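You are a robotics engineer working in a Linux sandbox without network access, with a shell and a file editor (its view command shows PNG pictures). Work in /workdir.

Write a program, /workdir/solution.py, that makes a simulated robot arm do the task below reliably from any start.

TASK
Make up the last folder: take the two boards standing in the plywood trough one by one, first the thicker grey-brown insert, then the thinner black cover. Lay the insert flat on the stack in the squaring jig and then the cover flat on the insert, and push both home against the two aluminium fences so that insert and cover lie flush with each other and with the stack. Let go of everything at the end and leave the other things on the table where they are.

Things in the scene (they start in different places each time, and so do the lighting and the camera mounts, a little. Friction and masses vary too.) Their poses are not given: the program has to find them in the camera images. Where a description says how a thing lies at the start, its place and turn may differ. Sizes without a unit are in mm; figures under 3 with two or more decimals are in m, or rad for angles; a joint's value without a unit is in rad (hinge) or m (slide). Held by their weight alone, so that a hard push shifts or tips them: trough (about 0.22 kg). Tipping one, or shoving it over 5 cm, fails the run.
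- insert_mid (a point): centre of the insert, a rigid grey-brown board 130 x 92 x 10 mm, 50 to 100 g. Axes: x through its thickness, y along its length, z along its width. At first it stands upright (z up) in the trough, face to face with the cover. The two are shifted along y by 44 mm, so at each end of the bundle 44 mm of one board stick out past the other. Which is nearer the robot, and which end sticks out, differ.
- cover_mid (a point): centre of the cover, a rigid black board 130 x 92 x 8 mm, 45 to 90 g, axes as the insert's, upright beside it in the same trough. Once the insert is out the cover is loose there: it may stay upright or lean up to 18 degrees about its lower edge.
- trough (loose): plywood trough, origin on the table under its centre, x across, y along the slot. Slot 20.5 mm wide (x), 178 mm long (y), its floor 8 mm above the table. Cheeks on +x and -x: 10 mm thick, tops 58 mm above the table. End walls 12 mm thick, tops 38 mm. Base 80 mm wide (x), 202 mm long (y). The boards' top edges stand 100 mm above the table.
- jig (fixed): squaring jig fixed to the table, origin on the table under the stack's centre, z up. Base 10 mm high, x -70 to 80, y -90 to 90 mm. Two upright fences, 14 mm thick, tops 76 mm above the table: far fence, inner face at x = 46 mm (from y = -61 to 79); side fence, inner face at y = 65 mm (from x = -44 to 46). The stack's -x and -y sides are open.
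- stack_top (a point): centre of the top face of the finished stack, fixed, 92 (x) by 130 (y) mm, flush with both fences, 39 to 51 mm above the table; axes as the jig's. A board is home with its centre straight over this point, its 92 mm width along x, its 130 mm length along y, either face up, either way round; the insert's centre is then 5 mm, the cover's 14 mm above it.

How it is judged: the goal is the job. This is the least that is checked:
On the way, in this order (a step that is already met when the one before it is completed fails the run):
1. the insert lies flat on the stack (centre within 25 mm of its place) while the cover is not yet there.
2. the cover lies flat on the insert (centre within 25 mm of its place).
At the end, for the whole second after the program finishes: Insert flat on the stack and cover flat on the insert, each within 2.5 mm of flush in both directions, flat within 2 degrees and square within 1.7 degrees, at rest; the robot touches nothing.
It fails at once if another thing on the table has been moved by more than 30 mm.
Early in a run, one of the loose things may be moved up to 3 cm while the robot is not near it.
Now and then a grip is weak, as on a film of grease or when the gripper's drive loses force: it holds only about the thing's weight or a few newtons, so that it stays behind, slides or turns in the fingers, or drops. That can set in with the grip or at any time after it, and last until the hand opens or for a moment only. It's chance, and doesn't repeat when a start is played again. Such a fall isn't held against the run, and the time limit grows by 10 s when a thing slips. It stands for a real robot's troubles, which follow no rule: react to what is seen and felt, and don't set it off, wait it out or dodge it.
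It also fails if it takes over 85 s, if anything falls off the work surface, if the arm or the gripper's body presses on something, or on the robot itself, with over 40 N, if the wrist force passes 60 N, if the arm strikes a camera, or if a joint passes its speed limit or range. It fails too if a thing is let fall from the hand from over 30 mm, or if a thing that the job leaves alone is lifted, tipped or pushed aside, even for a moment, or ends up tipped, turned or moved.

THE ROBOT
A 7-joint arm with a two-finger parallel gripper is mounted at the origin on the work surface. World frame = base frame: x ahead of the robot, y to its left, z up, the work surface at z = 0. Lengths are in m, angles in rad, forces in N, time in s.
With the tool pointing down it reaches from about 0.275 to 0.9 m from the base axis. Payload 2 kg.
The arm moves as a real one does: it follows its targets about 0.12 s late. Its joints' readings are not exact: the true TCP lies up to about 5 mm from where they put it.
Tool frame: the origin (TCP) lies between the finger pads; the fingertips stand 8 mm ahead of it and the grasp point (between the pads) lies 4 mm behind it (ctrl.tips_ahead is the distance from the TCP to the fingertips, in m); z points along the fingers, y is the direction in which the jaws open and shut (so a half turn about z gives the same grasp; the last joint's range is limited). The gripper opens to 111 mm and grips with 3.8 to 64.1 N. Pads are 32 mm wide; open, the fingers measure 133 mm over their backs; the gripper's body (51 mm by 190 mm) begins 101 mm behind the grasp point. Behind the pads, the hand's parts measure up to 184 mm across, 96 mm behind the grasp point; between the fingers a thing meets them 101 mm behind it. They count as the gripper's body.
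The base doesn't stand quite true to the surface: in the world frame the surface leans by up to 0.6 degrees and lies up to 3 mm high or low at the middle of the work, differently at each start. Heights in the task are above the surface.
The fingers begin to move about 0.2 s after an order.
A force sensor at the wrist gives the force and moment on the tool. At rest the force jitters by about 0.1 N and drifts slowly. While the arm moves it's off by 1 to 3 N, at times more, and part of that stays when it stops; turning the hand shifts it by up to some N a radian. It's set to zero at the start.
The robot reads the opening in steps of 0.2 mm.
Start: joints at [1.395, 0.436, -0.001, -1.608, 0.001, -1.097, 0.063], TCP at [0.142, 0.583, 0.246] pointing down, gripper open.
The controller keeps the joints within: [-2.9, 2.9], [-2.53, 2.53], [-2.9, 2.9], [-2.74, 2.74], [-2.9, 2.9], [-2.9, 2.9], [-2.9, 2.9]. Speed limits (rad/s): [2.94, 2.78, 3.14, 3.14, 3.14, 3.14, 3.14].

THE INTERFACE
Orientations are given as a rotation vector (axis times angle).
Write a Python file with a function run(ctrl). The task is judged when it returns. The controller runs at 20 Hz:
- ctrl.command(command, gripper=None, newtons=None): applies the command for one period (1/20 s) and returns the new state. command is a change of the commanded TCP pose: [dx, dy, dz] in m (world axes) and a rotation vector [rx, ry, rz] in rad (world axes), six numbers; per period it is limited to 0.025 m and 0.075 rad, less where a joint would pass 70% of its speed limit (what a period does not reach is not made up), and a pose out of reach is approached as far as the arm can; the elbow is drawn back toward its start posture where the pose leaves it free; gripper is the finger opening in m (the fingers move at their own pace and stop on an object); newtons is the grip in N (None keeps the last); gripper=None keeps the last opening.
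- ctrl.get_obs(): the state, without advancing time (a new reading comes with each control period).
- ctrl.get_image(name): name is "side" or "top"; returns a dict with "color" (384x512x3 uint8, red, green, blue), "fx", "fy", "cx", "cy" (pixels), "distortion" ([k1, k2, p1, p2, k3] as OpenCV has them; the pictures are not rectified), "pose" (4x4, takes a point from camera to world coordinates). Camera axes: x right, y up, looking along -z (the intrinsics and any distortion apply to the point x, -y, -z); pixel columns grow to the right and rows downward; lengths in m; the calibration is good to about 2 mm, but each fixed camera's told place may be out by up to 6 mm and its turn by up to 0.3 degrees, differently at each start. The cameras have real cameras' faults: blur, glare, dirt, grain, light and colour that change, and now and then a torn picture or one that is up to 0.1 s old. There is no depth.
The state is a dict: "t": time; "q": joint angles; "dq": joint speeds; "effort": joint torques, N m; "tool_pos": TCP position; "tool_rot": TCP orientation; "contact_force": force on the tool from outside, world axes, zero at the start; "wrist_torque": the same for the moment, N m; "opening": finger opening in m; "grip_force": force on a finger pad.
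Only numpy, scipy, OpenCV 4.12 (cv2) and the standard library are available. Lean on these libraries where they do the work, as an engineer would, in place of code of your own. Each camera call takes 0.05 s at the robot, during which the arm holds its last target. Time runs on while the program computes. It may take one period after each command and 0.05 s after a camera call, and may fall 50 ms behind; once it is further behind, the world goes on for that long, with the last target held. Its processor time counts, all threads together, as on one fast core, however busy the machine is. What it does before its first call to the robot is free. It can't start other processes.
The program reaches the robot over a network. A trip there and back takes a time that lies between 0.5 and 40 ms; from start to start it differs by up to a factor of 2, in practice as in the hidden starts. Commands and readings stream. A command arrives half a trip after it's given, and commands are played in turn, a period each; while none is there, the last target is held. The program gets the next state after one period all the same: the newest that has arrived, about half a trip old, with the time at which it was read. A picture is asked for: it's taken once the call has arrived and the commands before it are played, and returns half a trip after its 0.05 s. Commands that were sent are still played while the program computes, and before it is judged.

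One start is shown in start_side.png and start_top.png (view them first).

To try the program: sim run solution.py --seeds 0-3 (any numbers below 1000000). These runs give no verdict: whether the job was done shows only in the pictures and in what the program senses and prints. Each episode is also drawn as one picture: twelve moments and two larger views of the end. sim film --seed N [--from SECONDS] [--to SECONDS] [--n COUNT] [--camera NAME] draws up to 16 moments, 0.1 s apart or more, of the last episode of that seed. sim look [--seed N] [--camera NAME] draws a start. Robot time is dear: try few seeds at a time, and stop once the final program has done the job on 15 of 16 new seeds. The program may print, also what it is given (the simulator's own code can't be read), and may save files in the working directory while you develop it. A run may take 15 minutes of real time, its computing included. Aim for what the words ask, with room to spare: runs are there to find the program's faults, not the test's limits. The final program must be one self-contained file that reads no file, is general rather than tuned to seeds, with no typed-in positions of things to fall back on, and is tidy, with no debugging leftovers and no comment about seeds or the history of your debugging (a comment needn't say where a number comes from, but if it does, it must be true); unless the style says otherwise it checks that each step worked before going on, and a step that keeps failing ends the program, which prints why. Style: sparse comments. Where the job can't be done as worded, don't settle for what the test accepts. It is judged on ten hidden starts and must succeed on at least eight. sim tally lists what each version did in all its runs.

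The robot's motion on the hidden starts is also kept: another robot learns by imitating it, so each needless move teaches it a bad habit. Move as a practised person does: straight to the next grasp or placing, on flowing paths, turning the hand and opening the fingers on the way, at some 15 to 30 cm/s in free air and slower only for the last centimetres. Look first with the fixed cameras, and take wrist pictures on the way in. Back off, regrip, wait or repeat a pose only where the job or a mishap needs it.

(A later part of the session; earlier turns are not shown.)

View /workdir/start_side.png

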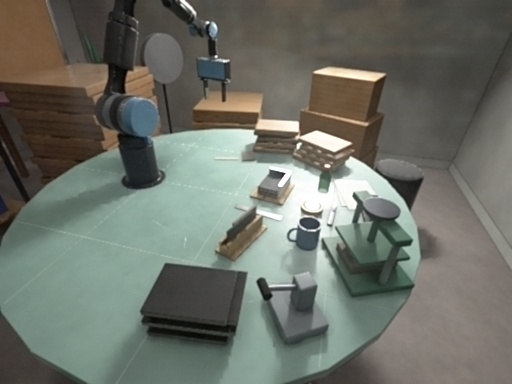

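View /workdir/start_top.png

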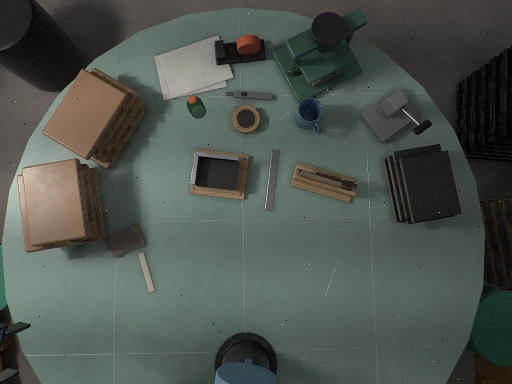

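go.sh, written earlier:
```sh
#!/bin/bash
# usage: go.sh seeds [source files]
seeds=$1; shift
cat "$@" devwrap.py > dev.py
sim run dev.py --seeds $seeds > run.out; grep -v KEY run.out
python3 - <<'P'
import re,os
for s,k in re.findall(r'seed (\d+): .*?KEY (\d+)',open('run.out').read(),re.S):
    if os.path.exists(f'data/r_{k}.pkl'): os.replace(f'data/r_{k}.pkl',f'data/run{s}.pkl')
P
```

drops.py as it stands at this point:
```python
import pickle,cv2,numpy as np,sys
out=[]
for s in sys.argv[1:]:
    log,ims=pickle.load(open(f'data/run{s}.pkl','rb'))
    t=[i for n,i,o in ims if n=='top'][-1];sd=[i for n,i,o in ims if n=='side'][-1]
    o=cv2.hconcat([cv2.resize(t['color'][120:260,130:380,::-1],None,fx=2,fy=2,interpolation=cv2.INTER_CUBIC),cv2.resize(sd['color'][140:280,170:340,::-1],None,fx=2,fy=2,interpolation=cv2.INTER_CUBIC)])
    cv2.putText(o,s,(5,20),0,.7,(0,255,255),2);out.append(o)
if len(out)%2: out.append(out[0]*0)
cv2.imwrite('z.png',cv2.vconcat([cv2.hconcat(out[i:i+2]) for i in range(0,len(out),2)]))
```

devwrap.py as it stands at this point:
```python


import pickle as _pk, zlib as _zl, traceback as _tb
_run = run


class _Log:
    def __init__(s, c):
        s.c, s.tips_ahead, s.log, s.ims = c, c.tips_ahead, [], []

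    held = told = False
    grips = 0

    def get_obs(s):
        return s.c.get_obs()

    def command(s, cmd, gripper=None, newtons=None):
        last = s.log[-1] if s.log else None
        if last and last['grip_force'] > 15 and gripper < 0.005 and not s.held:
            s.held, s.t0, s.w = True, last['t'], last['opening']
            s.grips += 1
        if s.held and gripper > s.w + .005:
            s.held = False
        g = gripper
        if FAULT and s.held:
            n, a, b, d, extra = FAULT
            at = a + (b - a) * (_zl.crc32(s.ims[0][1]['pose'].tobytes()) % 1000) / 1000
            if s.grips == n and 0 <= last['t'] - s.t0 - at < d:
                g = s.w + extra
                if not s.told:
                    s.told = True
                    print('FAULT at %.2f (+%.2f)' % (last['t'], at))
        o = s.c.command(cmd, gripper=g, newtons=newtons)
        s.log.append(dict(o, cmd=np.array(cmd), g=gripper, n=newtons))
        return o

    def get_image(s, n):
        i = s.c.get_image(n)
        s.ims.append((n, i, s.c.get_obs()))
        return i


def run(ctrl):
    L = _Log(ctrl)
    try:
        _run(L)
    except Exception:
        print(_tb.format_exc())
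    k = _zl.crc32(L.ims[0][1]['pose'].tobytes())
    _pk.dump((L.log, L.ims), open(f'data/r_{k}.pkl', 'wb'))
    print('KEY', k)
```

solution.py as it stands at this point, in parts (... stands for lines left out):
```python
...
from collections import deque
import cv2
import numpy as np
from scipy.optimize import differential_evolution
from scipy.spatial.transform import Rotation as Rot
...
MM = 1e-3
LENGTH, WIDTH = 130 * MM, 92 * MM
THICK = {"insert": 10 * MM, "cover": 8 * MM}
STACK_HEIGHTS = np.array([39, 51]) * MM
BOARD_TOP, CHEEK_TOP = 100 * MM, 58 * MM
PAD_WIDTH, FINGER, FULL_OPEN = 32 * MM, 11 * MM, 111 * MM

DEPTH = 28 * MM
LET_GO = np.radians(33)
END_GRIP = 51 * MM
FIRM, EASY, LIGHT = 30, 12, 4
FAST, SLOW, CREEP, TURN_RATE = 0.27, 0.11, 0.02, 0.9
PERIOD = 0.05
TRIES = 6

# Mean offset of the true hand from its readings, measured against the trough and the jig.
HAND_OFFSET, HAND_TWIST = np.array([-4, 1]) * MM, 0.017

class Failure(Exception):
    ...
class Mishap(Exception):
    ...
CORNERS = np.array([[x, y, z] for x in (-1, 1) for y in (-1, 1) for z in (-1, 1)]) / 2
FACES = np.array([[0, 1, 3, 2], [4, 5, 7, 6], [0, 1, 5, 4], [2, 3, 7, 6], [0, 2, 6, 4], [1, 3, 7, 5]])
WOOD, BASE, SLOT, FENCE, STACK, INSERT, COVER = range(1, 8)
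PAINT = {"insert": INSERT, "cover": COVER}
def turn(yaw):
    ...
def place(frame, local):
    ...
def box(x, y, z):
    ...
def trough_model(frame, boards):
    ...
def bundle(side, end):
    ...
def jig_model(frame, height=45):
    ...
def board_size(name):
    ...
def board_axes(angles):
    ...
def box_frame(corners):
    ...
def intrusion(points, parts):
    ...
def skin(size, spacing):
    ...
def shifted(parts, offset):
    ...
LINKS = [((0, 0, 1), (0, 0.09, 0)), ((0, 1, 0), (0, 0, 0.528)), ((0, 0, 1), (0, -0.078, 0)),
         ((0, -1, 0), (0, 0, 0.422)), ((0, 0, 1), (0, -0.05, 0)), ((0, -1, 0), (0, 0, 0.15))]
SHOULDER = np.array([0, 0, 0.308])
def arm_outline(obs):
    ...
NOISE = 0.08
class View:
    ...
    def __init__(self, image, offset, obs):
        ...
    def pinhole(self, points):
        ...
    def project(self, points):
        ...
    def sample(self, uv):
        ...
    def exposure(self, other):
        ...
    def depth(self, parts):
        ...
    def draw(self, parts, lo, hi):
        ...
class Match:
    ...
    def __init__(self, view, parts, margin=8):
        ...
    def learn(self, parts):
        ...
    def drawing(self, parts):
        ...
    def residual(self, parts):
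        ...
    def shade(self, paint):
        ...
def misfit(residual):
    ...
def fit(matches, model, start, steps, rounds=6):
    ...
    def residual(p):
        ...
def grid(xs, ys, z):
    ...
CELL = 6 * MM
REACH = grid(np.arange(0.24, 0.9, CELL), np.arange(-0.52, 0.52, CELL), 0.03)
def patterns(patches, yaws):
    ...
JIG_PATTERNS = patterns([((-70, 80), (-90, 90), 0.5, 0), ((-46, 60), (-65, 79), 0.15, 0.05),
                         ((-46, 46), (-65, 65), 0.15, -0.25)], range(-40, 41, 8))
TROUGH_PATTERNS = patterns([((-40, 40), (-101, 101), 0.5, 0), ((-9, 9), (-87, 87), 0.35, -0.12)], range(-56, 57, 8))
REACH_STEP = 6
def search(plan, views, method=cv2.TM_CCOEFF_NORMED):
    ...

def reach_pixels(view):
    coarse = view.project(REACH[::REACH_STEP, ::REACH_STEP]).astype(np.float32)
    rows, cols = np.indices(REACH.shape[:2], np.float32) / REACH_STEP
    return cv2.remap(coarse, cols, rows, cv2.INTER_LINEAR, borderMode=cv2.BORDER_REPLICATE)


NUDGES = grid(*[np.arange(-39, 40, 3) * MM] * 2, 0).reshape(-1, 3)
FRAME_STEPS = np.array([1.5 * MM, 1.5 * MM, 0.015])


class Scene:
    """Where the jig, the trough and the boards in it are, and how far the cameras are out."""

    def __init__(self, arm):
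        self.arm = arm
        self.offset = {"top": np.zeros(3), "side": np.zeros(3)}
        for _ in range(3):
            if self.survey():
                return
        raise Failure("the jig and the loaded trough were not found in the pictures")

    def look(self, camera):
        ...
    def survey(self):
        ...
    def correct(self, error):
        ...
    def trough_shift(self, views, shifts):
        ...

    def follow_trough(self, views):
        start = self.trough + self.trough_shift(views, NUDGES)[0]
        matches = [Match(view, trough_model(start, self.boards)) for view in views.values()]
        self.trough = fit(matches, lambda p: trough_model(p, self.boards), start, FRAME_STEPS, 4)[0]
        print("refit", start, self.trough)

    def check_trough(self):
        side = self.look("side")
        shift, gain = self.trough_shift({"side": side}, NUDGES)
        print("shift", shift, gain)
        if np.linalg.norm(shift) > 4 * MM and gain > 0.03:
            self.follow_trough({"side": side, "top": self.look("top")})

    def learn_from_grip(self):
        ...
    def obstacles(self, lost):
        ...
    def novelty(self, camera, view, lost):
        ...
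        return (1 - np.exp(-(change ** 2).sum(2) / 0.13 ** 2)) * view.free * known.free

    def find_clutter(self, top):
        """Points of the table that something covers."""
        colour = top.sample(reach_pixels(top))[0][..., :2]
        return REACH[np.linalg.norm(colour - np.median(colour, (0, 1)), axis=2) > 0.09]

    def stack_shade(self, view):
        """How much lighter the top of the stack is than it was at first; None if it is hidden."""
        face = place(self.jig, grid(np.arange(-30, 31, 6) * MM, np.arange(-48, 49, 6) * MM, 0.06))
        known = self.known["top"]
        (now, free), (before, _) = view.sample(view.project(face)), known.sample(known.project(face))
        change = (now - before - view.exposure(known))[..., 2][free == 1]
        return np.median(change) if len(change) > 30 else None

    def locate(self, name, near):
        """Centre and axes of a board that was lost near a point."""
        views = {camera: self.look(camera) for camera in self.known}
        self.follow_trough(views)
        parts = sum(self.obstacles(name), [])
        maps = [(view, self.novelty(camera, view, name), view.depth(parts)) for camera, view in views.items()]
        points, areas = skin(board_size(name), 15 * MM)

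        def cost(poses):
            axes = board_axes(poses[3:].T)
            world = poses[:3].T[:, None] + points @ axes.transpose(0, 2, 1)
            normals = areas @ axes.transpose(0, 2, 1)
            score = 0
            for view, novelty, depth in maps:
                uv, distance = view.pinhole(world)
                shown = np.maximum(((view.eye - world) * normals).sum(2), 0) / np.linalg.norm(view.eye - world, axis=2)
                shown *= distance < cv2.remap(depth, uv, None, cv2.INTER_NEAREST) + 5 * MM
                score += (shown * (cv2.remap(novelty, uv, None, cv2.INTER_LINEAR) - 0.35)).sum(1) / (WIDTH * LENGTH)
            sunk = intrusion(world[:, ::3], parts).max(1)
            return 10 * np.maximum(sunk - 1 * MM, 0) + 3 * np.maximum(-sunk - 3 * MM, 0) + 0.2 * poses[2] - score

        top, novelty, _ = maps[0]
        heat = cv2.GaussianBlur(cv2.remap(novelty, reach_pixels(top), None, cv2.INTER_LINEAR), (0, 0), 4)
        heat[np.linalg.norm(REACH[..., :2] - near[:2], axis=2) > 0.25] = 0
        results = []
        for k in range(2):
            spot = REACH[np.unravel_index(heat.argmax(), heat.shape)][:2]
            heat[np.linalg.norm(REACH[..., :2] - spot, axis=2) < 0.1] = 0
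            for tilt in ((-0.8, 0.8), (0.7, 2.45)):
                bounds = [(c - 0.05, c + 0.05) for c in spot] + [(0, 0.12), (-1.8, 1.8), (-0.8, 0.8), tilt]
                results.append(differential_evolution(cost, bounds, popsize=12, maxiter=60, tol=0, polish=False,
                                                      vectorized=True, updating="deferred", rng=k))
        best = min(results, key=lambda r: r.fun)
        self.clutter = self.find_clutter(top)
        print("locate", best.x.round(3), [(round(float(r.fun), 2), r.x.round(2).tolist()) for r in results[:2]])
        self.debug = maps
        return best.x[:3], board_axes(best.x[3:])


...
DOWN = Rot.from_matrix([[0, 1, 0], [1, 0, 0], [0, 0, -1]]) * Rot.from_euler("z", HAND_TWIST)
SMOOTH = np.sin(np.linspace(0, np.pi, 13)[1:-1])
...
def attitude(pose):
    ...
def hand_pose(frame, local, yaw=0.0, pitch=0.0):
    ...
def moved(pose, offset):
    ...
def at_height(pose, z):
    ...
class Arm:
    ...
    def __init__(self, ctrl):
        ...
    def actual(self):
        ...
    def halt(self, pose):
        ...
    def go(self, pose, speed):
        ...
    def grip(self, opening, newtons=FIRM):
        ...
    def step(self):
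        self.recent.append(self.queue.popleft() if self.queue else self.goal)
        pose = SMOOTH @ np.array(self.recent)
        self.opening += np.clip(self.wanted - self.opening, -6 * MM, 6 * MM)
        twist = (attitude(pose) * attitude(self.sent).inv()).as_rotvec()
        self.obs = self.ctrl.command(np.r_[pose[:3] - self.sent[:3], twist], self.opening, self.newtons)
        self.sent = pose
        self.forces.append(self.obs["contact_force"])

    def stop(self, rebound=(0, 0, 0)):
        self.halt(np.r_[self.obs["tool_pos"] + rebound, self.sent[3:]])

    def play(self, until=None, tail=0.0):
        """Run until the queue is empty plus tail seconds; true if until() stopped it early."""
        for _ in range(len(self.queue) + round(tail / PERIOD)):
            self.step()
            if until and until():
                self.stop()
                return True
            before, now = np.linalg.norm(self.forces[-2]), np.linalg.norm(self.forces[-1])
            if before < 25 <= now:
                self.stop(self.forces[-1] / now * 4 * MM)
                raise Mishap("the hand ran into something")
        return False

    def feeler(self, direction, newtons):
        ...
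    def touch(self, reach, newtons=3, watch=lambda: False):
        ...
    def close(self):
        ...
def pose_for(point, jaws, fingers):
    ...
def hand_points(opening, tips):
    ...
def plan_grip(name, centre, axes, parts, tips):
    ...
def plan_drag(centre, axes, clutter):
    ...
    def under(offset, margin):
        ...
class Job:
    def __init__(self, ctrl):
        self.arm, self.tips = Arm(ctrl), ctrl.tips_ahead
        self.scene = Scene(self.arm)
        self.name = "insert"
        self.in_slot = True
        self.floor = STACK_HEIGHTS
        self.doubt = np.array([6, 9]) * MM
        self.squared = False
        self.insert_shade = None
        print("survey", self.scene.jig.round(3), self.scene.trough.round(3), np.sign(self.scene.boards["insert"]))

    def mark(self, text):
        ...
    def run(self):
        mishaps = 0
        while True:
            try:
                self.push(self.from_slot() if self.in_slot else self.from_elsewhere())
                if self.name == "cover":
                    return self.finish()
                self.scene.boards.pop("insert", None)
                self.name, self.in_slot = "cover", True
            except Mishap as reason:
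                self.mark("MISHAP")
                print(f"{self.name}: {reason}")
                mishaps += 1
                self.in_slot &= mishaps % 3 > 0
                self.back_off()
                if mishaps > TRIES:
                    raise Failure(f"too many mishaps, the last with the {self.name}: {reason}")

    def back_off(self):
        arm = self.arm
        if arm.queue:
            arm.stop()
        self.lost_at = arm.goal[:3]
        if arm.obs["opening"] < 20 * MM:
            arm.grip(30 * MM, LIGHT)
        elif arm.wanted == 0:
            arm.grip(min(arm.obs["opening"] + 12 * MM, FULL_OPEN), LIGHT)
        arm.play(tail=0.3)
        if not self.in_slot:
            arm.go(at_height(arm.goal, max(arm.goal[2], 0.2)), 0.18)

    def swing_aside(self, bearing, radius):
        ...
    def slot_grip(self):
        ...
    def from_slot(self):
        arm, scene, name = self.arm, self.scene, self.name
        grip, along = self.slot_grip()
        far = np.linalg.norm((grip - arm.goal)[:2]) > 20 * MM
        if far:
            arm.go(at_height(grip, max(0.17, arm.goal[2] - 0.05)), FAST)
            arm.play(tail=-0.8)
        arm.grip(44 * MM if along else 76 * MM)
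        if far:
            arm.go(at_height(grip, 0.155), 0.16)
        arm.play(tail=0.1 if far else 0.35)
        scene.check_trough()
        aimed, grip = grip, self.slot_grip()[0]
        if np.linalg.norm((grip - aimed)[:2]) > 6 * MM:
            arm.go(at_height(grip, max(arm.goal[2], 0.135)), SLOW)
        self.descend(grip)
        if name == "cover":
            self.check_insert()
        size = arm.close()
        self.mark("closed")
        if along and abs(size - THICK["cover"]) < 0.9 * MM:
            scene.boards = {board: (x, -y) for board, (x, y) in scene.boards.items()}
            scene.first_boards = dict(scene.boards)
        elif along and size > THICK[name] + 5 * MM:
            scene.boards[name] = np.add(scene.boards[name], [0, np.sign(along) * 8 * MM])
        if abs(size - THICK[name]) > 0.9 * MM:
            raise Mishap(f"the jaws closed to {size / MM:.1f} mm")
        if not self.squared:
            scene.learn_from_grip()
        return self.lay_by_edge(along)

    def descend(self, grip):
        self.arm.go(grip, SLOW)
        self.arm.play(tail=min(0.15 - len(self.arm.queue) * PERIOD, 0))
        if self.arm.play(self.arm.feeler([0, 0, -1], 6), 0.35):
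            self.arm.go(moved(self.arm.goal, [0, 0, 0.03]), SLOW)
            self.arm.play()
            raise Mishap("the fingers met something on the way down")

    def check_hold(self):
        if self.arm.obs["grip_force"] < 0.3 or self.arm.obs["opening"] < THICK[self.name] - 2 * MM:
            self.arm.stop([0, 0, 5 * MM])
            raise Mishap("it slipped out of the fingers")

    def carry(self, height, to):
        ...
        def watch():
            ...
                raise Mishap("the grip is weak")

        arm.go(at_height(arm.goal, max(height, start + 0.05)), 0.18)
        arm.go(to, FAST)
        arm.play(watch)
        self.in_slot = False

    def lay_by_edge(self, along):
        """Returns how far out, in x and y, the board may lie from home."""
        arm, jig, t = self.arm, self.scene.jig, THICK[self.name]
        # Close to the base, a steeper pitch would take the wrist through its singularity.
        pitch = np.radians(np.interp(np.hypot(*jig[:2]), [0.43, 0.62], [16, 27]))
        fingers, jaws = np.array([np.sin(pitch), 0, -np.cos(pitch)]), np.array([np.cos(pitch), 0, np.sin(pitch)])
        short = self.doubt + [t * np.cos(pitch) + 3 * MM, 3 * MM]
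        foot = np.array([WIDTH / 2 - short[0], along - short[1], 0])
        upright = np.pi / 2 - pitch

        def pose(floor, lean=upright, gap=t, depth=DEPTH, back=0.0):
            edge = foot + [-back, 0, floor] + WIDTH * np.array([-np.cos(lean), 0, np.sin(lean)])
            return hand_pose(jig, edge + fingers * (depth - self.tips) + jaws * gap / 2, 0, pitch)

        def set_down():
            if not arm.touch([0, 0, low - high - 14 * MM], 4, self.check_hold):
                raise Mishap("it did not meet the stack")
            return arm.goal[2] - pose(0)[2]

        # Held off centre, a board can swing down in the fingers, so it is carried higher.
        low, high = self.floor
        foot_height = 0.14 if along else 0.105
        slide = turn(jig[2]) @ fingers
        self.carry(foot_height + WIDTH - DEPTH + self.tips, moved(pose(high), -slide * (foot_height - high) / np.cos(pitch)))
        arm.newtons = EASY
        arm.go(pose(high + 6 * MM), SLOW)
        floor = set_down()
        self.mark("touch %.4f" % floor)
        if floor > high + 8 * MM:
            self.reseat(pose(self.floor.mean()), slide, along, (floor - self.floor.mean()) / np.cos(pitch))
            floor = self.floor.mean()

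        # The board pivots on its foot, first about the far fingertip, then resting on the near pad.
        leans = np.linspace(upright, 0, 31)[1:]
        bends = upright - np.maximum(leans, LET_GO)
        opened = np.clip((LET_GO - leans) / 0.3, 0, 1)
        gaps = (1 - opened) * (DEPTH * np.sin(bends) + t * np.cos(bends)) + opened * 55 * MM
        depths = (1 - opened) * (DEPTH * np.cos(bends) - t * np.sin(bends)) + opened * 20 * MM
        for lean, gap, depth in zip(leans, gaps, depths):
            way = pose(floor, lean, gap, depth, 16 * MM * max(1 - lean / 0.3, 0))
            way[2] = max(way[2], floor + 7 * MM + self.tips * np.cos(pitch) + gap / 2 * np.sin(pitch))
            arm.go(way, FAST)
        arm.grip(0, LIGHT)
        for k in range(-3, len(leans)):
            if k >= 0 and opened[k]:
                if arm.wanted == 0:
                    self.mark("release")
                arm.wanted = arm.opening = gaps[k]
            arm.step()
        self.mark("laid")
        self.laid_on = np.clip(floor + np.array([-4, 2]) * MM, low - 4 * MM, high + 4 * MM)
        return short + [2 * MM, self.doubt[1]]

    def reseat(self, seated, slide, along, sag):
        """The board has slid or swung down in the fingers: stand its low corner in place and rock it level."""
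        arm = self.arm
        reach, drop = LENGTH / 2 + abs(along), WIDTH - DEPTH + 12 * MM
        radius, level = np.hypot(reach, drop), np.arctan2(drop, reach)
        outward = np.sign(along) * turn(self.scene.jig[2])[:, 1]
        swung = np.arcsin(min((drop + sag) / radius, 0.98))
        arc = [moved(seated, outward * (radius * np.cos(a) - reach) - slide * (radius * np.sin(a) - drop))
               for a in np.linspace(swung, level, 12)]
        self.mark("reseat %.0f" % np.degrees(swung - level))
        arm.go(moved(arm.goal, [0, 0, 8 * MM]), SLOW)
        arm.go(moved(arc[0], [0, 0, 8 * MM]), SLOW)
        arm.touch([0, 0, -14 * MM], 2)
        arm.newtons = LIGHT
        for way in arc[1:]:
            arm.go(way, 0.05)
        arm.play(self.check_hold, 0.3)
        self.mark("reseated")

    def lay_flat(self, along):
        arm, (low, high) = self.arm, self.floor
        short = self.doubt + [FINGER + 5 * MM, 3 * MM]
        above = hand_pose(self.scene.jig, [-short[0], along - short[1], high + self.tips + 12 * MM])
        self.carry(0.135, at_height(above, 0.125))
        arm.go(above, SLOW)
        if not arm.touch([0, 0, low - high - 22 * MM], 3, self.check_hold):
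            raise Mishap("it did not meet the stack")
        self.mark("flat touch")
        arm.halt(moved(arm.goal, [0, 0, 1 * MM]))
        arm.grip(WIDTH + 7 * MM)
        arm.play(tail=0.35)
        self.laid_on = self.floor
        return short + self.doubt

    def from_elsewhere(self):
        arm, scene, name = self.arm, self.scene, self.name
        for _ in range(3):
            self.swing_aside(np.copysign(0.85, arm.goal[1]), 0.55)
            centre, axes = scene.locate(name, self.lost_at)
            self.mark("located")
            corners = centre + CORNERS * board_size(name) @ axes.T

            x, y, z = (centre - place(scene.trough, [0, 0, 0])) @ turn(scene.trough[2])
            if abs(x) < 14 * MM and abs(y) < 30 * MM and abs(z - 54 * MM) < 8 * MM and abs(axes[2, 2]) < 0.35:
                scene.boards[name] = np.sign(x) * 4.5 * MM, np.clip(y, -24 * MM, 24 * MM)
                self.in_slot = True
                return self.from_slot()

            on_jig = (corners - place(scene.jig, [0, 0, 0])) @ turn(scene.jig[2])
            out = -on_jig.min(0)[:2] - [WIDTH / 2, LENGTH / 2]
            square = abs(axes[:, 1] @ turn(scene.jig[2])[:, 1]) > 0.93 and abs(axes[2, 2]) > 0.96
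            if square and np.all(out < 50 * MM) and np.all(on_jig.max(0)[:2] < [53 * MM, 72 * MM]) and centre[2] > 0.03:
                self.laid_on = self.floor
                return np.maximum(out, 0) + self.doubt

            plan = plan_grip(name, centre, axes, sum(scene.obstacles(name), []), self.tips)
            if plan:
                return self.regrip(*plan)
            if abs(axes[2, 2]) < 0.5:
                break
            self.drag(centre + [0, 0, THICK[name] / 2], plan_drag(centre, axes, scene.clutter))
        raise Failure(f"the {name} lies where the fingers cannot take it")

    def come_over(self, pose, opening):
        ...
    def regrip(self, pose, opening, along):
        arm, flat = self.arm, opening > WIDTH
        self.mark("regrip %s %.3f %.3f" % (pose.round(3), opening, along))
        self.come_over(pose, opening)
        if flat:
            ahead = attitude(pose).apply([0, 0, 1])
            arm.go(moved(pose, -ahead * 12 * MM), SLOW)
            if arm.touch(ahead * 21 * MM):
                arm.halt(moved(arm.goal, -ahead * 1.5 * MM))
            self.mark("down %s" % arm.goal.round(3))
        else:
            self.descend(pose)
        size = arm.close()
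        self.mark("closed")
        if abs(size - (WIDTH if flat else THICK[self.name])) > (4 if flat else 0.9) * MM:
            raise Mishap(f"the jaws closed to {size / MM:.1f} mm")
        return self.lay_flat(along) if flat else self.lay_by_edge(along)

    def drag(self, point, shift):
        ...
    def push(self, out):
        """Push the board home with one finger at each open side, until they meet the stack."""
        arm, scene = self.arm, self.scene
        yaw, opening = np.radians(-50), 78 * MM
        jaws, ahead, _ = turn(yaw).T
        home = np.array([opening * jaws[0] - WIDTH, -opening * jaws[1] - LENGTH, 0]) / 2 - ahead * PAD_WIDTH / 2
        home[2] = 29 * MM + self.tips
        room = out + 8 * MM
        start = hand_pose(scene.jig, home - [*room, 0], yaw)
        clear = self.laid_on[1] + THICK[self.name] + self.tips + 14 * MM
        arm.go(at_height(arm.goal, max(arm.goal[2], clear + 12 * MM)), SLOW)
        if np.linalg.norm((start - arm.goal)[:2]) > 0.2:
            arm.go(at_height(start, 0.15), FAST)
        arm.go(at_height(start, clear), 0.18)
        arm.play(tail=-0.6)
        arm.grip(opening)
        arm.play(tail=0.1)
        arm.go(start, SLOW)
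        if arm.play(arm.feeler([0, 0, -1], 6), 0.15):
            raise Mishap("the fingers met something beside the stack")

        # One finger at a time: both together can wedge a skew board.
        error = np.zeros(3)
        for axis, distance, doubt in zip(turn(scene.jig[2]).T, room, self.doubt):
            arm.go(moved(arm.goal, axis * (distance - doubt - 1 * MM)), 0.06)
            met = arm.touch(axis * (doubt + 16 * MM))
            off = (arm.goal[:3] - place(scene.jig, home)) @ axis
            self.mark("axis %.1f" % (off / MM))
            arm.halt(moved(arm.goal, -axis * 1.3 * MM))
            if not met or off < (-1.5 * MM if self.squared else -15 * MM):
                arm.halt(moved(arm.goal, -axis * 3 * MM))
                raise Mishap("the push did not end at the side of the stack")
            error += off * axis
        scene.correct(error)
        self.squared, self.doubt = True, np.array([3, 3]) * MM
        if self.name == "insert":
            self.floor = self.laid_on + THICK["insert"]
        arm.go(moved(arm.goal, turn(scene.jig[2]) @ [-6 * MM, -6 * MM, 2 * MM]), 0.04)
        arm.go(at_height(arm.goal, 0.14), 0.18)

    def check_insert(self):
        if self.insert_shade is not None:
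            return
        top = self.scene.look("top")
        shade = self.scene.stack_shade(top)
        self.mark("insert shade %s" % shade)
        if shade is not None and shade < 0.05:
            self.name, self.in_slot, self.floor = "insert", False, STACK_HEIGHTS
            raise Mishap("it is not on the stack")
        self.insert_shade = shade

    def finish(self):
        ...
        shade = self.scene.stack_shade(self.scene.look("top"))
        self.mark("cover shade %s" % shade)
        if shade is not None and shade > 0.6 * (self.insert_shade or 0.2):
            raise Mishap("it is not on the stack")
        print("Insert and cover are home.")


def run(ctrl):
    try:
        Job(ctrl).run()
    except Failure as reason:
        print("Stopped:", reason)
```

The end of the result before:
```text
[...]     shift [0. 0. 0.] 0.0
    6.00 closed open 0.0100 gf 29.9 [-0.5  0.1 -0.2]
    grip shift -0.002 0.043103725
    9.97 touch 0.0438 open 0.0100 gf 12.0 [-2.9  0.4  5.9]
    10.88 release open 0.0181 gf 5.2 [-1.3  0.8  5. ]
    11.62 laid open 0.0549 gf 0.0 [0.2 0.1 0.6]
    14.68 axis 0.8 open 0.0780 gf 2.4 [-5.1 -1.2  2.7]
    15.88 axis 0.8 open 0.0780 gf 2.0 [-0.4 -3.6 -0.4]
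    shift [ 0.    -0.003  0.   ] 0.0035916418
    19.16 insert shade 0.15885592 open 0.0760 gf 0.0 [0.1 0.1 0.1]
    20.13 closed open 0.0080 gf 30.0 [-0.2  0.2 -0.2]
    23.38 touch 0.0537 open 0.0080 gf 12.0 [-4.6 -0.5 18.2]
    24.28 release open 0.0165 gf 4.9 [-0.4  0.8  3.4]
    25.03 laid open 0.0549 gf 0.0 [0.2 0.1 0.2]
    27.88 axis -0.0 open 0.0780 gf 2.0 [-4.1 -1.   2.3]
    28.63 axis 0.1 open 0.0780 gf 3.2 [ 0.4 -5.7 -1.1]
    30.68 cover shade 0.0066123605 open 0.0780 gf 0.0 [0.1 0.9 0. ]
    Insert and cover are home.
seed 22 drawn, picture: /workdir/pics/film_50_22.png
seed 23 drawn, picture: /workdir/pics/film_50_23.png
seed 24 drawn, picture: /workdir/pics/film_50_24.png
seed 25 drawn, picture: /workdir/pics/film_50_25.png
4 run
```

```bash
cd /workdir; cat > plot.py <<'E'
import pickle,sys,cv2,numpy as np
rows=[]
for s in sys.argv[1:]:
    log,ims=pickle.load(open(f'data/run{s}.pkl','rb'))
    t=np.array([o['t'] for o in log]);P=np.array([o['tool_pos'] for o in log]);v=np.linalg.norm(np.diff(P,axis=0),axis=1)/np.maximum(np.diff(t),.01)
    F=np.linalg.norm([o['contact_force'] for o in log],axis=1);op=np.array([o['opening'] for o in log])
    im=np.full((330,1600,3),255,np.uint8);T=max(t[-1],32)
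    def pl(x,y,c,im=im): cv2.polylines(im,[np.c_[x,y].astype(np.int32)],False,c,1,cv2.LINE_AA)
    for k in range(int(T)+1): cv2.line(im,(int(k*1590/T),0),(int(k*1590/T),330),(230,230,230)); cv2.putText(im,str(k),(int(k*1590/T),12),0,.35,(0,0,0))
    for k in (.1,.2,.3): cv2.line(im,(0,int(320-k*900)),(1600,int(320-k*900)),(200,200,200))
    X=t*1590/T
    pl(X[1:],320-v*900,(200,0,0));pl(X,320-P[:,2]*900,(0,150,0));pl(X,320-F*9,(0,0,255));pl(X,320-op*900,(0,160,220))
    b=np.full((330,1600,3),255,np.uint8)
    pl(1000*(.6-P[:,1]),320-P[:,2]*1000,(0,0,0),b);pl(1000+1000*(P[:,0]-.12),320-P[:,2]*1000,(0,0,0),b)
    rows+=[im,b]
cv2.imwrite('z.png',cv2.vconcat(rows))
E
python3 plot.py 22 25
```

View /workdir/z.png

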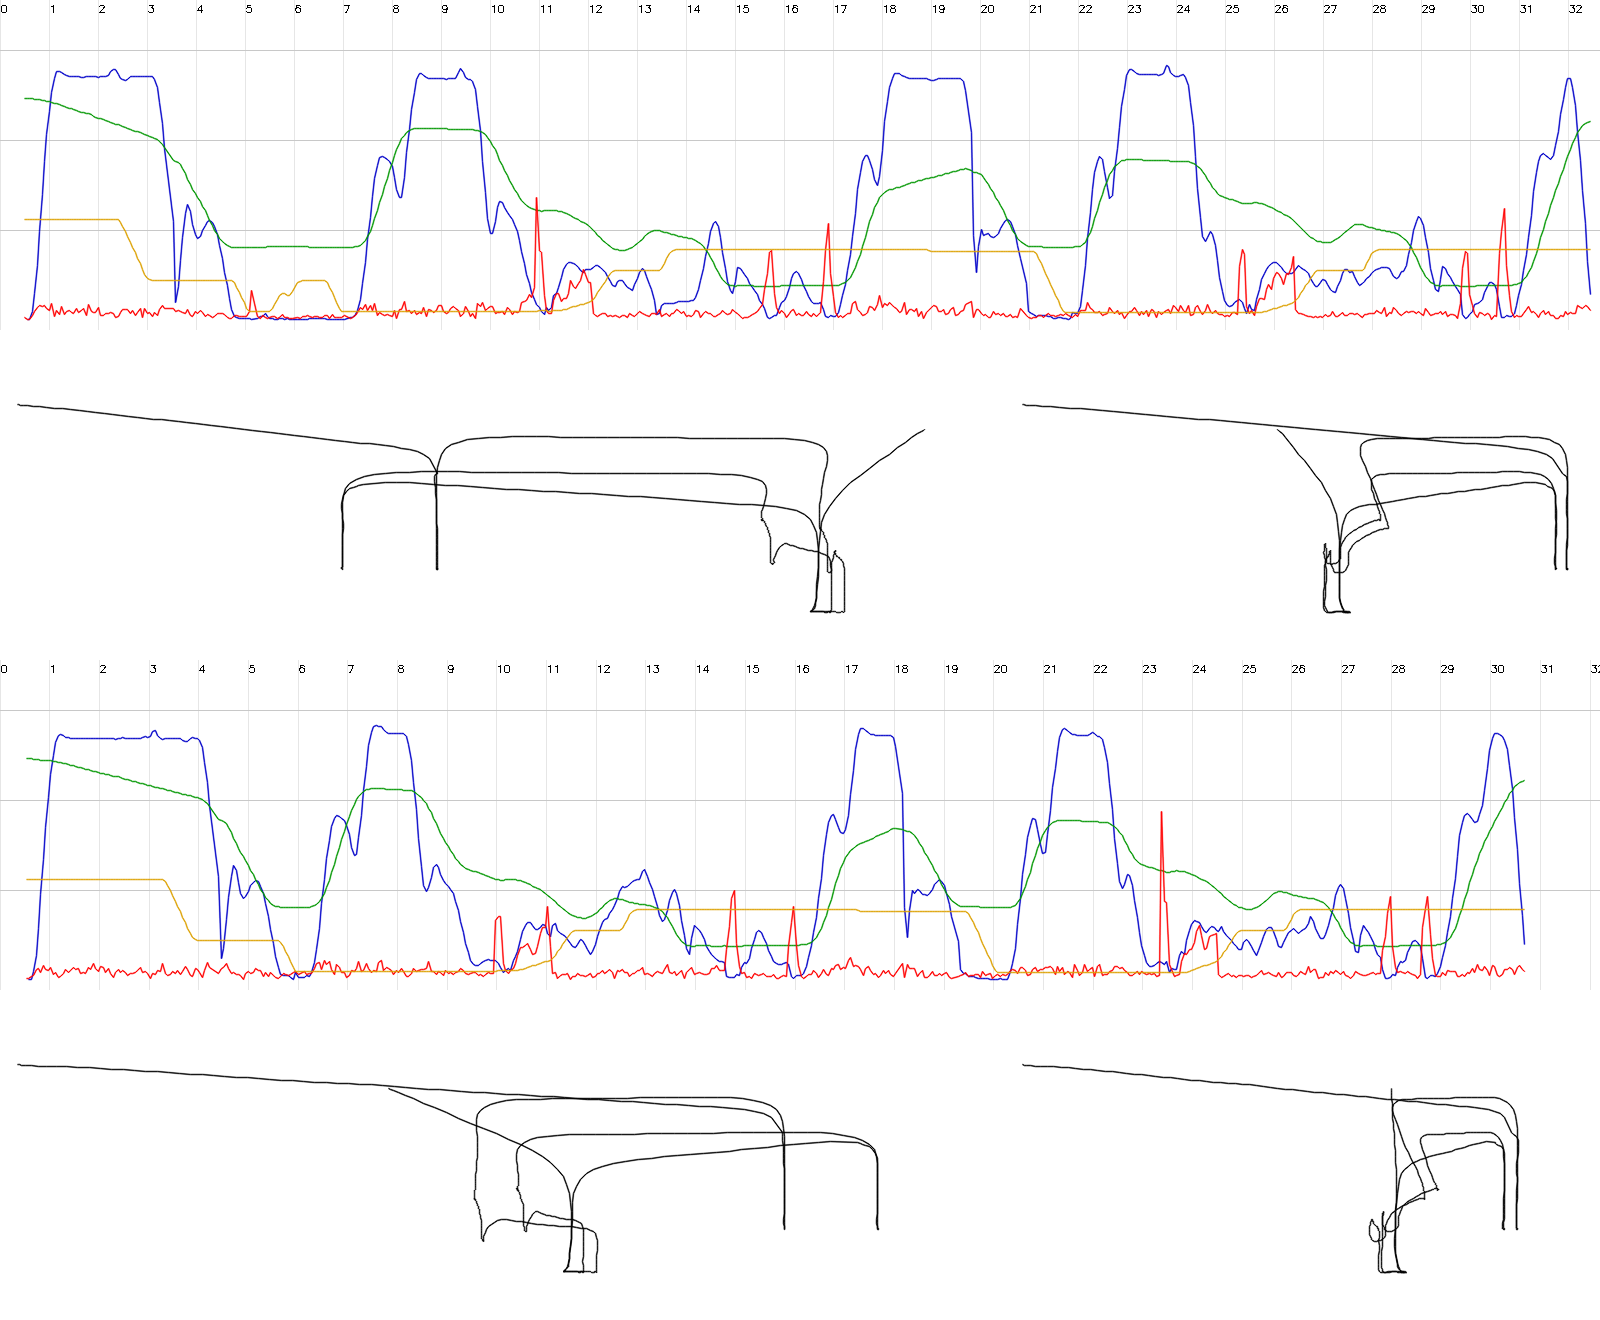

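```bash
cd /workdir; python3 - <<'E'
s=open('solution.py').read()
def rep(a,b):
    global s
    assert s.count(a)==1,(s.count(a),a)
    s=s.replace(a,b)
def between(a,b,new):
    global s
    i=s.index(a);j=s.index(b,i);s=s[:i]+new+s[j:]

between("    def stack_shade(self","    def locate(self",'''    def stack_change(self, camera, view):
        """How the colour of the stack's top differs from the known picture; None if it is hidden."""
        face = place(self.jig, grid(np.arange(-36, 25, 6) * MM, np.arange(-48, 49, 6) * MM, 0.055))
        known = self.known[camera]
        (now, free), (before, _) = view.sample(view.project(face)), known.sample(known.project(face))
        change = (now - before - view.exposure(known))[free == 1]
        return np.median(change, 0) if len(change) > 30 else None

    def sees_insert(self):
        """Whether the stack has turned grey-brown; if so the known pictures are tinted to match."""
        change = self.stack_change("top", self.look("top"))
        print("insert change", change)
        if change is not None and change @ INSERT_TINT < 0.35 * INSERT_TINT @ INSERT_TINT:
            return False
        for known in self.known.values():
            face = np.round(known.project(place(self.jig, box((-46, 46), (-65, 65), (50, 55))))).astype(np.int32)
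            inside = cv2.fillConvexPoly(np.zeros_like(known.free), cv2.convexHull(face), 1) > 0
            known.feat[inside] += INSERT_TINT if change is None else change
        return True

    def sees_cover(self):
        change = self.stack_change("top", self.look("top"))
        print("cover change", change)
        return change is None or -change @ INSERT_TINT > 0.35 * INSERT_TINT @ INSERT_TINT

''')
rep("NUDGES = grid","INSERT_TINT = np.float32([0.12, 0.05, 0.18])\nNUDGES = grid")
rep('''    def check_trough(self):''','''    def check_trough(self, thorough):''')
rep("if np.linalg.norm(shift) > 4 * MM and gain > 0.03:","if thorough or np.linalg.norm(shift) > 4 * MM and gain > 0.03:")
rep("scene.check_trough()","scene.check_trough(thorough=not far)")

rep('''            before, now = np.linalg.norm(self.forces[-2]), np.linalg.norm(self.forces[-1])
            if before < 25 <= now:
                self.stop(self.forces[-1] / now * 4 * MM)
                raise Mishap("the hand ran into something")
''','')
rep('''        self.forces.append(self.obs["contact_force"])
''','''        self.forces.append(self.obs["contact_force"])
        before, now = np.linalg.norm(self.forces[-2]), np.linalg.norm(self.forces[-1])
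        if before < 33 <= now:
            self.stop(self.forces[-1] / now * 5 * MM)
            raise Mishap("the hand ran into something")
''')
rep("0.27, 0.11, 0.02, 0.9","0.27, 0.11, 0.02, 1.05")
rep('''        self.floor = STACK_HEIGHTS
        self.doubt''','''        self.floor = STACK_HEIGHTS[1]
        self.doubt''')
rep("        self.insert_shade = None\n","        self.seen_home = set()\n        self.lost_at = None\n")
rep('''        self.lost_at = arm.goal[:3]
''','''        self.lost_at = place(self.scene.jig, [0, 0, 0]) if self.name in self.pushed else arm.goal[:3]
''')
rep("        self.squared = False\n","        self.pushed = set()\n")
rep('''        self.descend(grip)
        if name == "cover":
            self.check_insert()
        size = arm.close()
''','''        size = self.pinch(grip)
''')
rep('''        if not self.squared:
            scene.learn_from_grip()
''','''        if name == "cover":
            self.confirm("insert", scene.sees_insert)
        elif not self.pushed:
            scene.learn_from_grip()
''')
between("    def descend(self","    def check_hold",'''    def pinch(self, grip):
        arm = self.arm
        arm.go(grip, SLOW)
        arm.play(tail=min(0.15 - len(arm.queue) * PERIOD, 0))
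        if arm.play(arm.feeler([0, 0, -1], 6), 0.35):
            arm.go(moved(arm.goal, [0, 0, 0.03]), SLOW)
            arm.play()
            raise Mishap("the fingers met something on the way down")
        return arm.close()

''')
rep('''self.arm.obs["grip_force"] < 0.3''','''self.arm.obs["grip_force"] < 0.1''')
between("        def set_down():","        # The board pivots on its foot",'''        # Held off centre, a board can swing down in the fingers, so it is carried higher.
        foot_height = 0.14 if along else 0.105
        slide = turn(jig[2]) @ fingers
        entry = moved(pose(self.floor), -slide * (foot_height - self.floor) / np.cos(pitch))
        self.carry(foot_height + WIDTH - DEPTH + self.tips, entry)
        arm.newtons = EASY
        arm.go(pose(self.floor + 6 * MM), SLOW)
        self.set_down(6 * MM, 4)
        floor = arm.goal[2] - pose(0)[2]
        self.mark("touch %.4f" % floor)
        if floor > self.floor + 8 * MM:
            sag, floor = (floor - self.floor + 3 * MM) / np.cos(pitch), self.floor - 3 * MM
            self.reseat(pose(floor), slide, along, sag)
            self.top = self.floor + t
        else:
            self.top = floor + t + 2 * MM

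''')
rep("floor + 7 * MM + self.tips","floor + 8 * MM + self.tips")
rep("        self.laid_on = np.clip(floor + np.array([-4, 2]) * MM, low - 4 * MM, high + 4 * MM)\n","")
rep('''    def lay_by_edge(self, along):''','''    def set_down(self, margin, newtons):
        lowest = STACK_HEIGHTS[0] + THICK["insert"] * (self.name == "cover") - 9 * MM
        if not self.arm.touch([0, 0, lowest - self.floor - margin], newtons, self.check_hold):
            raise Mishap("it did not meet the stack")

    def lay_by_edge(self, along):''')
between("        arm, (low, high) = self.arm, self.floor","        self.mark(\"flat touch\")",'''        arm = self.arm
        short = self.doubt + [FINGER + 5 * MM, 3 * MM]
        above = hand_pose(self.scene.jig, [-short[0], along - short[1], self.floor + self.tips + 12 * MM])
        self.carry(0.135, at_height(above, 0.125))
        arm.go(above, SLOW)
        self.set_down(12 * MM, 3)
''')
rep('''        self.laid_on = self.floor
        return short + self.doubt''','''        self.top = self.floor + THICK[self.name]
        return short + self.doubt''')
rep('''                self.laid_on = self.floor
''','''                self.top = self.floor + THICK[name]
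                self.seen_home.add(name)
''')
rep('''        else:
            self.descend(pose)
        size = arm.close()
''','''        size = arm.close() if flat else self.pinch(pose)
''')
rep("clear = self.laid_on[1] + THICK[self.name] + self.tips + 14 * MM","clear = self.top + self.tips + 14 * MM")
rep("(-1.5 * MM if self.squared else -15 * MM)","(-1.5 * MM if self.pushed else -15 * MM)")
rep('''        self.squared, self.doubt = True, np.array([3, 3]) * MM
        if self.name == "insert":
            self.floor = self.laid_on + THICK["insert"]
''','''        self.pushed.add(self.name)
        self.doubt = np.array([3, 3]) * MM
''')
rep('''self.name, self.in_slot = "cover", True''','''self.name, self.in_slot, self.floor = "cover", True, self.top''')
between("    def check_insert(self","def run(ctrl)",'''    def confirm(self, name, seen):
        if not seen() and name not in self.seen_home:
            if name != self.name:
                self.name, self.in_slot, self.floor = name, False, STACK_HEIGHTS[1]
            raise Mishap("it is not on the stack")
        self.seen_home.add(name)

    def finish(self):
        x, y, _ = self.scene.jig
        self.swing_aside(np.arctan2(y + np.copysign(0.16, y) - 0.04, x - 0.05), np.hypot(x, y))
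        self.confirm("cover", self.scene.sees_cover)
        print("Insert and cover are home.")


''')
rep('''        if name == "cover":
            self.confirm("insert", scene.sees_insert)
        elif not self.pushed:
''','''        if name == "cover" and not scene.insert_known:
            self.confirm("insert", scene.sees_insert)
        elif not self.pushed:
''')
rep('''            known.feat[inside] += INSERT_TINT if change is None else change
''','''            known.feat[inside] += INSERT_TINT if change is None else change
        self.insert_known = True
''')
rep('''        self.arm = arm
        self.offset''','''        self.arm, self.insert_known = arm, False
        self.offset''')
open('solution.py','w').write(s)

w=open('devwrap.py').read()
w=w.replace('''        s.log.append(dict(o''','''        if s.told and FAULT[4] < .002 and 0 <= o['t'] - s.t0 - at0(s) < FAULT[3] + .5 and o['opening'] > s.w - .001:
            o = dict(o, grip_force=max(o['grip_force'], 20))
        s.log.append(dict(o''')
w=w.replace("class _Log:","def at0(s):\n    n, a, b = FAULT[:3]\n    return a + (b - a) * (_zl.crc32(s.ims[0][1]['pose'].tobytes()) % 1000) / 1000\n\n\nclass _Log:")
open('devwrap.py','w').write(w)
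E
for s in 14 19 21; do ./go.sh $s "(1,0.3,2.6,0.4,0.003)" | grep -v -e survey -e "^    shift" -e drawn; done
```

```text
seed 14: stopped at 14.51 s: the force at the wrist passed 60 N (14.51 s, 2.01 s of it while the program computed)
  peaks (forces smoothed over 0.04 s; joint_speed as a share of its limit): {'wrist_N': 60.48, 'joint_speed': 0.26}
  printed:
    4.72 closed open 0.0100 gf 29.9 [-0.3 -0.1  4.4]
    grip shift -0.004 0.13075605
    FAULT at 6.35 (+1.64)
    6.60 MISHAP open 0.0111 gf 0.1 [-0.4  0.1  0.1]
    insert: it slipped out of the fingers
    refit [0.60736271 0.13981611 0.16606111] [0.60853119 0.14007361 0.18018943]
    locate [0.507 0.069 0.004 1.708 0.    0.042] [(-0.72, [0.51, 0.07, 0.0, 1.71, 0.0, 0.04]), (-0.51, [0.51, 0.06, 0.03, -1.45, 0.0, 0.7])]
    9.15 located open 0.0300 gf 0.0 [ 0.1  0.4 -0.6]
    9.15 regrip [ 5.070e-01  6.900e-02  1.200e-02 -1.417e+00  4.200e-02 -1.000e-03] 0.111 -0.000 open 0.0300 gf 0.0 [ 0.1  0.4 -0.6]
    14.43 MISHAP open 0.1110 gf 27.1 [-6.   2.8 53.8]
    insert: the hand ran into something
1 run
seed 19: ran (30.97 s, 1.28 s of it while the program computed)
  peaks (forces smoothed over 0.04 s; joint_speed as a share of its limit): {'wrist_N': 18.38, 'joint_speed': 0.45}
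  printed:
    5.42 closed open 0.0100 gf 29.9 [ 0.   0.3 -0.5]
    grip shift 0.0 0.0
    FAULT at 7.09 (+1.72)
    7.34 MISHAP open 0.0113 gf 0.0 [-0.7  0.1 -0.9]
    insert: it slipped out of the fingers
    refit [ 0.68010196 -0.09444014 -0.00336152] [ 0.68090495 -0.09426331 -0.00141139]
    locate [ 0.478  0.097  0.059 -0.252 -0.024 -0.104] [(-0.41, [0.48, 0.1, 0.06, -0.25, -0.02, -0.1]), (-0.36, [0.48, 0.09, 0.07, -0.26, 0.04, 2.45])]
    9.54 located open 0.0300 gf 0.0 [ 0.1  0.5 -0.3]
    14.60 axis -0.6 open 0.0780 gf 1.9 [-3.   2.8  1.4]
    15.30 axis -2.6 open 0.0780 gf 4.8 [-0.1 -9.6  1. ]
    19.42 closed open 0.0080 gf 30.0 [ 0.1  0.3 -0.3]
    insert change [0.07171003 0.04299035 0.15187407]
    22.33 touch 0.0570 open 0.0080 gf 12.0 [-5.3  0.2 24.4]
    23.23 release open 0.0191 gf 5.9 [-1.3  1.   6.7]
    23.98 laid open 0.0547 gf 0.0 [ 0.2  0.3 -0.3]
    26.98 axis -0.1 open 0.0780 gf 2.1 [-3.8  2.1  2.3]
    27.58 axis -0.1 open 0.0780 gf 4.5 [ 0.3 -8.8 -2.1]
    cover change [-0.07696694 -0.04366443 -0.16468245]
    Insert and cover are home.
1 run
seed 21: ran (50.23 s, 6.43 s of it while the program computed)
  peaks (forces smoothed over 0.04 s; joint_speed as a share of its limit): {'wrist_N': 47.72, 'joint_speed': 0.34}
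  printed:
    5.73 closed open 0.0100 gf 30.0 [ 0.1  0.5 -0.4]
    grip shift -0.0029999999999999996 0.016964793
    FAULT at 7.60 (+1.89)
    7.85 MISHAP open 0.0113 gf 0.0 [0.2 0.7 1.3]
    insert: it slipped out of the fingers
    refit [ 0.6331825  -0.16570884 -0.22222798] [ 0.63344395 -0.16577533 -0.2220611 ]
    locate [ 0.486  0.174  0.008 -0.3   -0.021 -0.073] [(-0.58, [0.49, 0.17, 0.01, -0.3, -0.02, -0.07]), (-0.46, [0.49, 0.17, 0.03, -0.33, 0.01, 2.45])]
    10.10 located open 0.0300 gf 0.0 [0.1 0.4 0.4]
    10.10 regrip [ 0.485  0.175  0.016 -0.281  0.073 -0.023] 0.111 -0.000 open 0.0300 gf 0.0 [0.1 0.4 0.4]
    14.25 MISHAP open 0.1110 gf 17.4 [-2.2  2.4 35.4]
    insert: the hand ran into something
    refit [ 0.63344395 -0.16577533 -0.2220611 ] [ 0.63342189 -0.16580217 -0.22318652]
    locate [ 0.486  0.174  0.008 -0.302 -0.021 -0.082] [(-0.58, [0.49, 0.17, 0.01, -0.3, -0.02, -0.08]), (-0.46, [0.49, 0.17, 0.03, -0.32, 0.01, 2.45])]
    17.10 located open 0.1110 gf 0.0 [0.3 0.6 0.1]
    17.10 regrip [ 0.485  0.174  0.016 -0.284  0.082 -0.022] 0.111 -0.000 open 0.1110 gf 0.0 [0.3 0.6 0.1]
    21.06 MISHAP open 0.1110 gf 26.3 [-3.4  2.6 52.7]
    insert: the hand ran into something
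    refit [ 0.63342189 -0.16580217 -0.22318652] [ 0.63347415 -0.16575974 -0.22162542]
    locate [ 0.486  0.174  0.008 -0.308 -0.02  -0.071] [(-0.58, [0.49, 0.17, 0.01, -0.31, -0.02, -0.07]), (-0.46, [0.49, 0.17, 0.03, -0.34, -0.0, 2.45])]
    23.91 located open 0.1110 gf 0.0 [0.  0.3 0.1]
    23.91 regrip [ 0.485  0.174  0.016 -0.29   0.07  -0.021] 0.111 -0.000 open 0.1110 gf 0.0 [0.  0.3 0.1]
    27.69 MISHAP open 0.1110 gf 20.9 [-2.6  2.1 41.8]
    insert: the hand ran into something
    refit [ 0.63347415 -0.16575974 -0.22162542] [ 0.63343654 -0.16573682 -0.22337908]
    locate [ 0.485  0.174  0.008 -0.298 -0.021 -0.08 ] [(-0.58, [0.49, 0.17, 0.01, -0.3, -0.02, -0.08]), (-0.46, [0.49, 0.17, 0.03, -0.34, 0.01, 2.45])]
    30.54 located open 0.1110 gf 0.0 [0.3 0.2 0.1]
    30.54 regrip [ 0.485  0.174  0.016 -0.28   0.08  -0.022] 0.111 -0.000 open 0.1110 gf 0.0 [0.3 0.2 0.1]
    34.26 MISHAP open 0.1110 gf 25.2 [-3.2  1.9 50.3]
    insert: the hand ran into something
    refit [ 0.63343654 -0.16573682 -0.22337908] [ 0.63342099 -0.16581901 -0.22247607]
    locate [ 0.486  0.174  0.009 -0.303 -0.021 -0.093] [(-0.57, [0.49, 0.17, 0.01, -0.3, -0.02, -0.09]), (-0.45, [0.49, 0.17, 0.03, -0.35, 0.0, 2.45])]
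    37.11 located open 0.1110 gf 0.0 [0.  0.6 0.2]
    37.11 regrip [ 0.485  0.174  0.017 -0.284  0.092 -0.023] 0.111 -0.000 open 0.1110 gf 0.0 [0.  0.6 0.2]
    41.73 down [ 0.485  0.177  0.018 -0.284  0.092 -0.023] open 0.1110 gf 5.8 [-0.7  1.  10.7]
    41.78 MISHAP open 0.1110 gf 29.2 [-5.4  2.1 58.3]
    insert: the hand ran into something
    refit [ 0.63342099 -0.16581901 -0.22247607] [ 0.63343814 -0.16576183 -0.22331171]
    locate [ 0.486  0.174  0.008 -0.305 -0.022 -0.082] [(-0.56, [0.49, 0.17, 0.01, -0.31, -0.02, -0.08]), (-0.45, [0.49, 0.17, 0.03, -0.35, 0.0, 2.45])]
    44.63 located open 0.1110 gf 0.0 [-0.2  0.4 -0.2]
    44.63 regrip [ 0.485  0.174  0.016 -0.286  0.082 -0.024] 0.111 -0.000 open 0.1110 gf 0.0 [-0.2  0.4 -0.2]
    48.61 MISHAP open 0.1110 gf 25.3 [-3.5  2.1 50.4]
    insert: the hand ran into something
    Stopped: too many mishaps, the last with the insert: the hand ran into something
1 run
```

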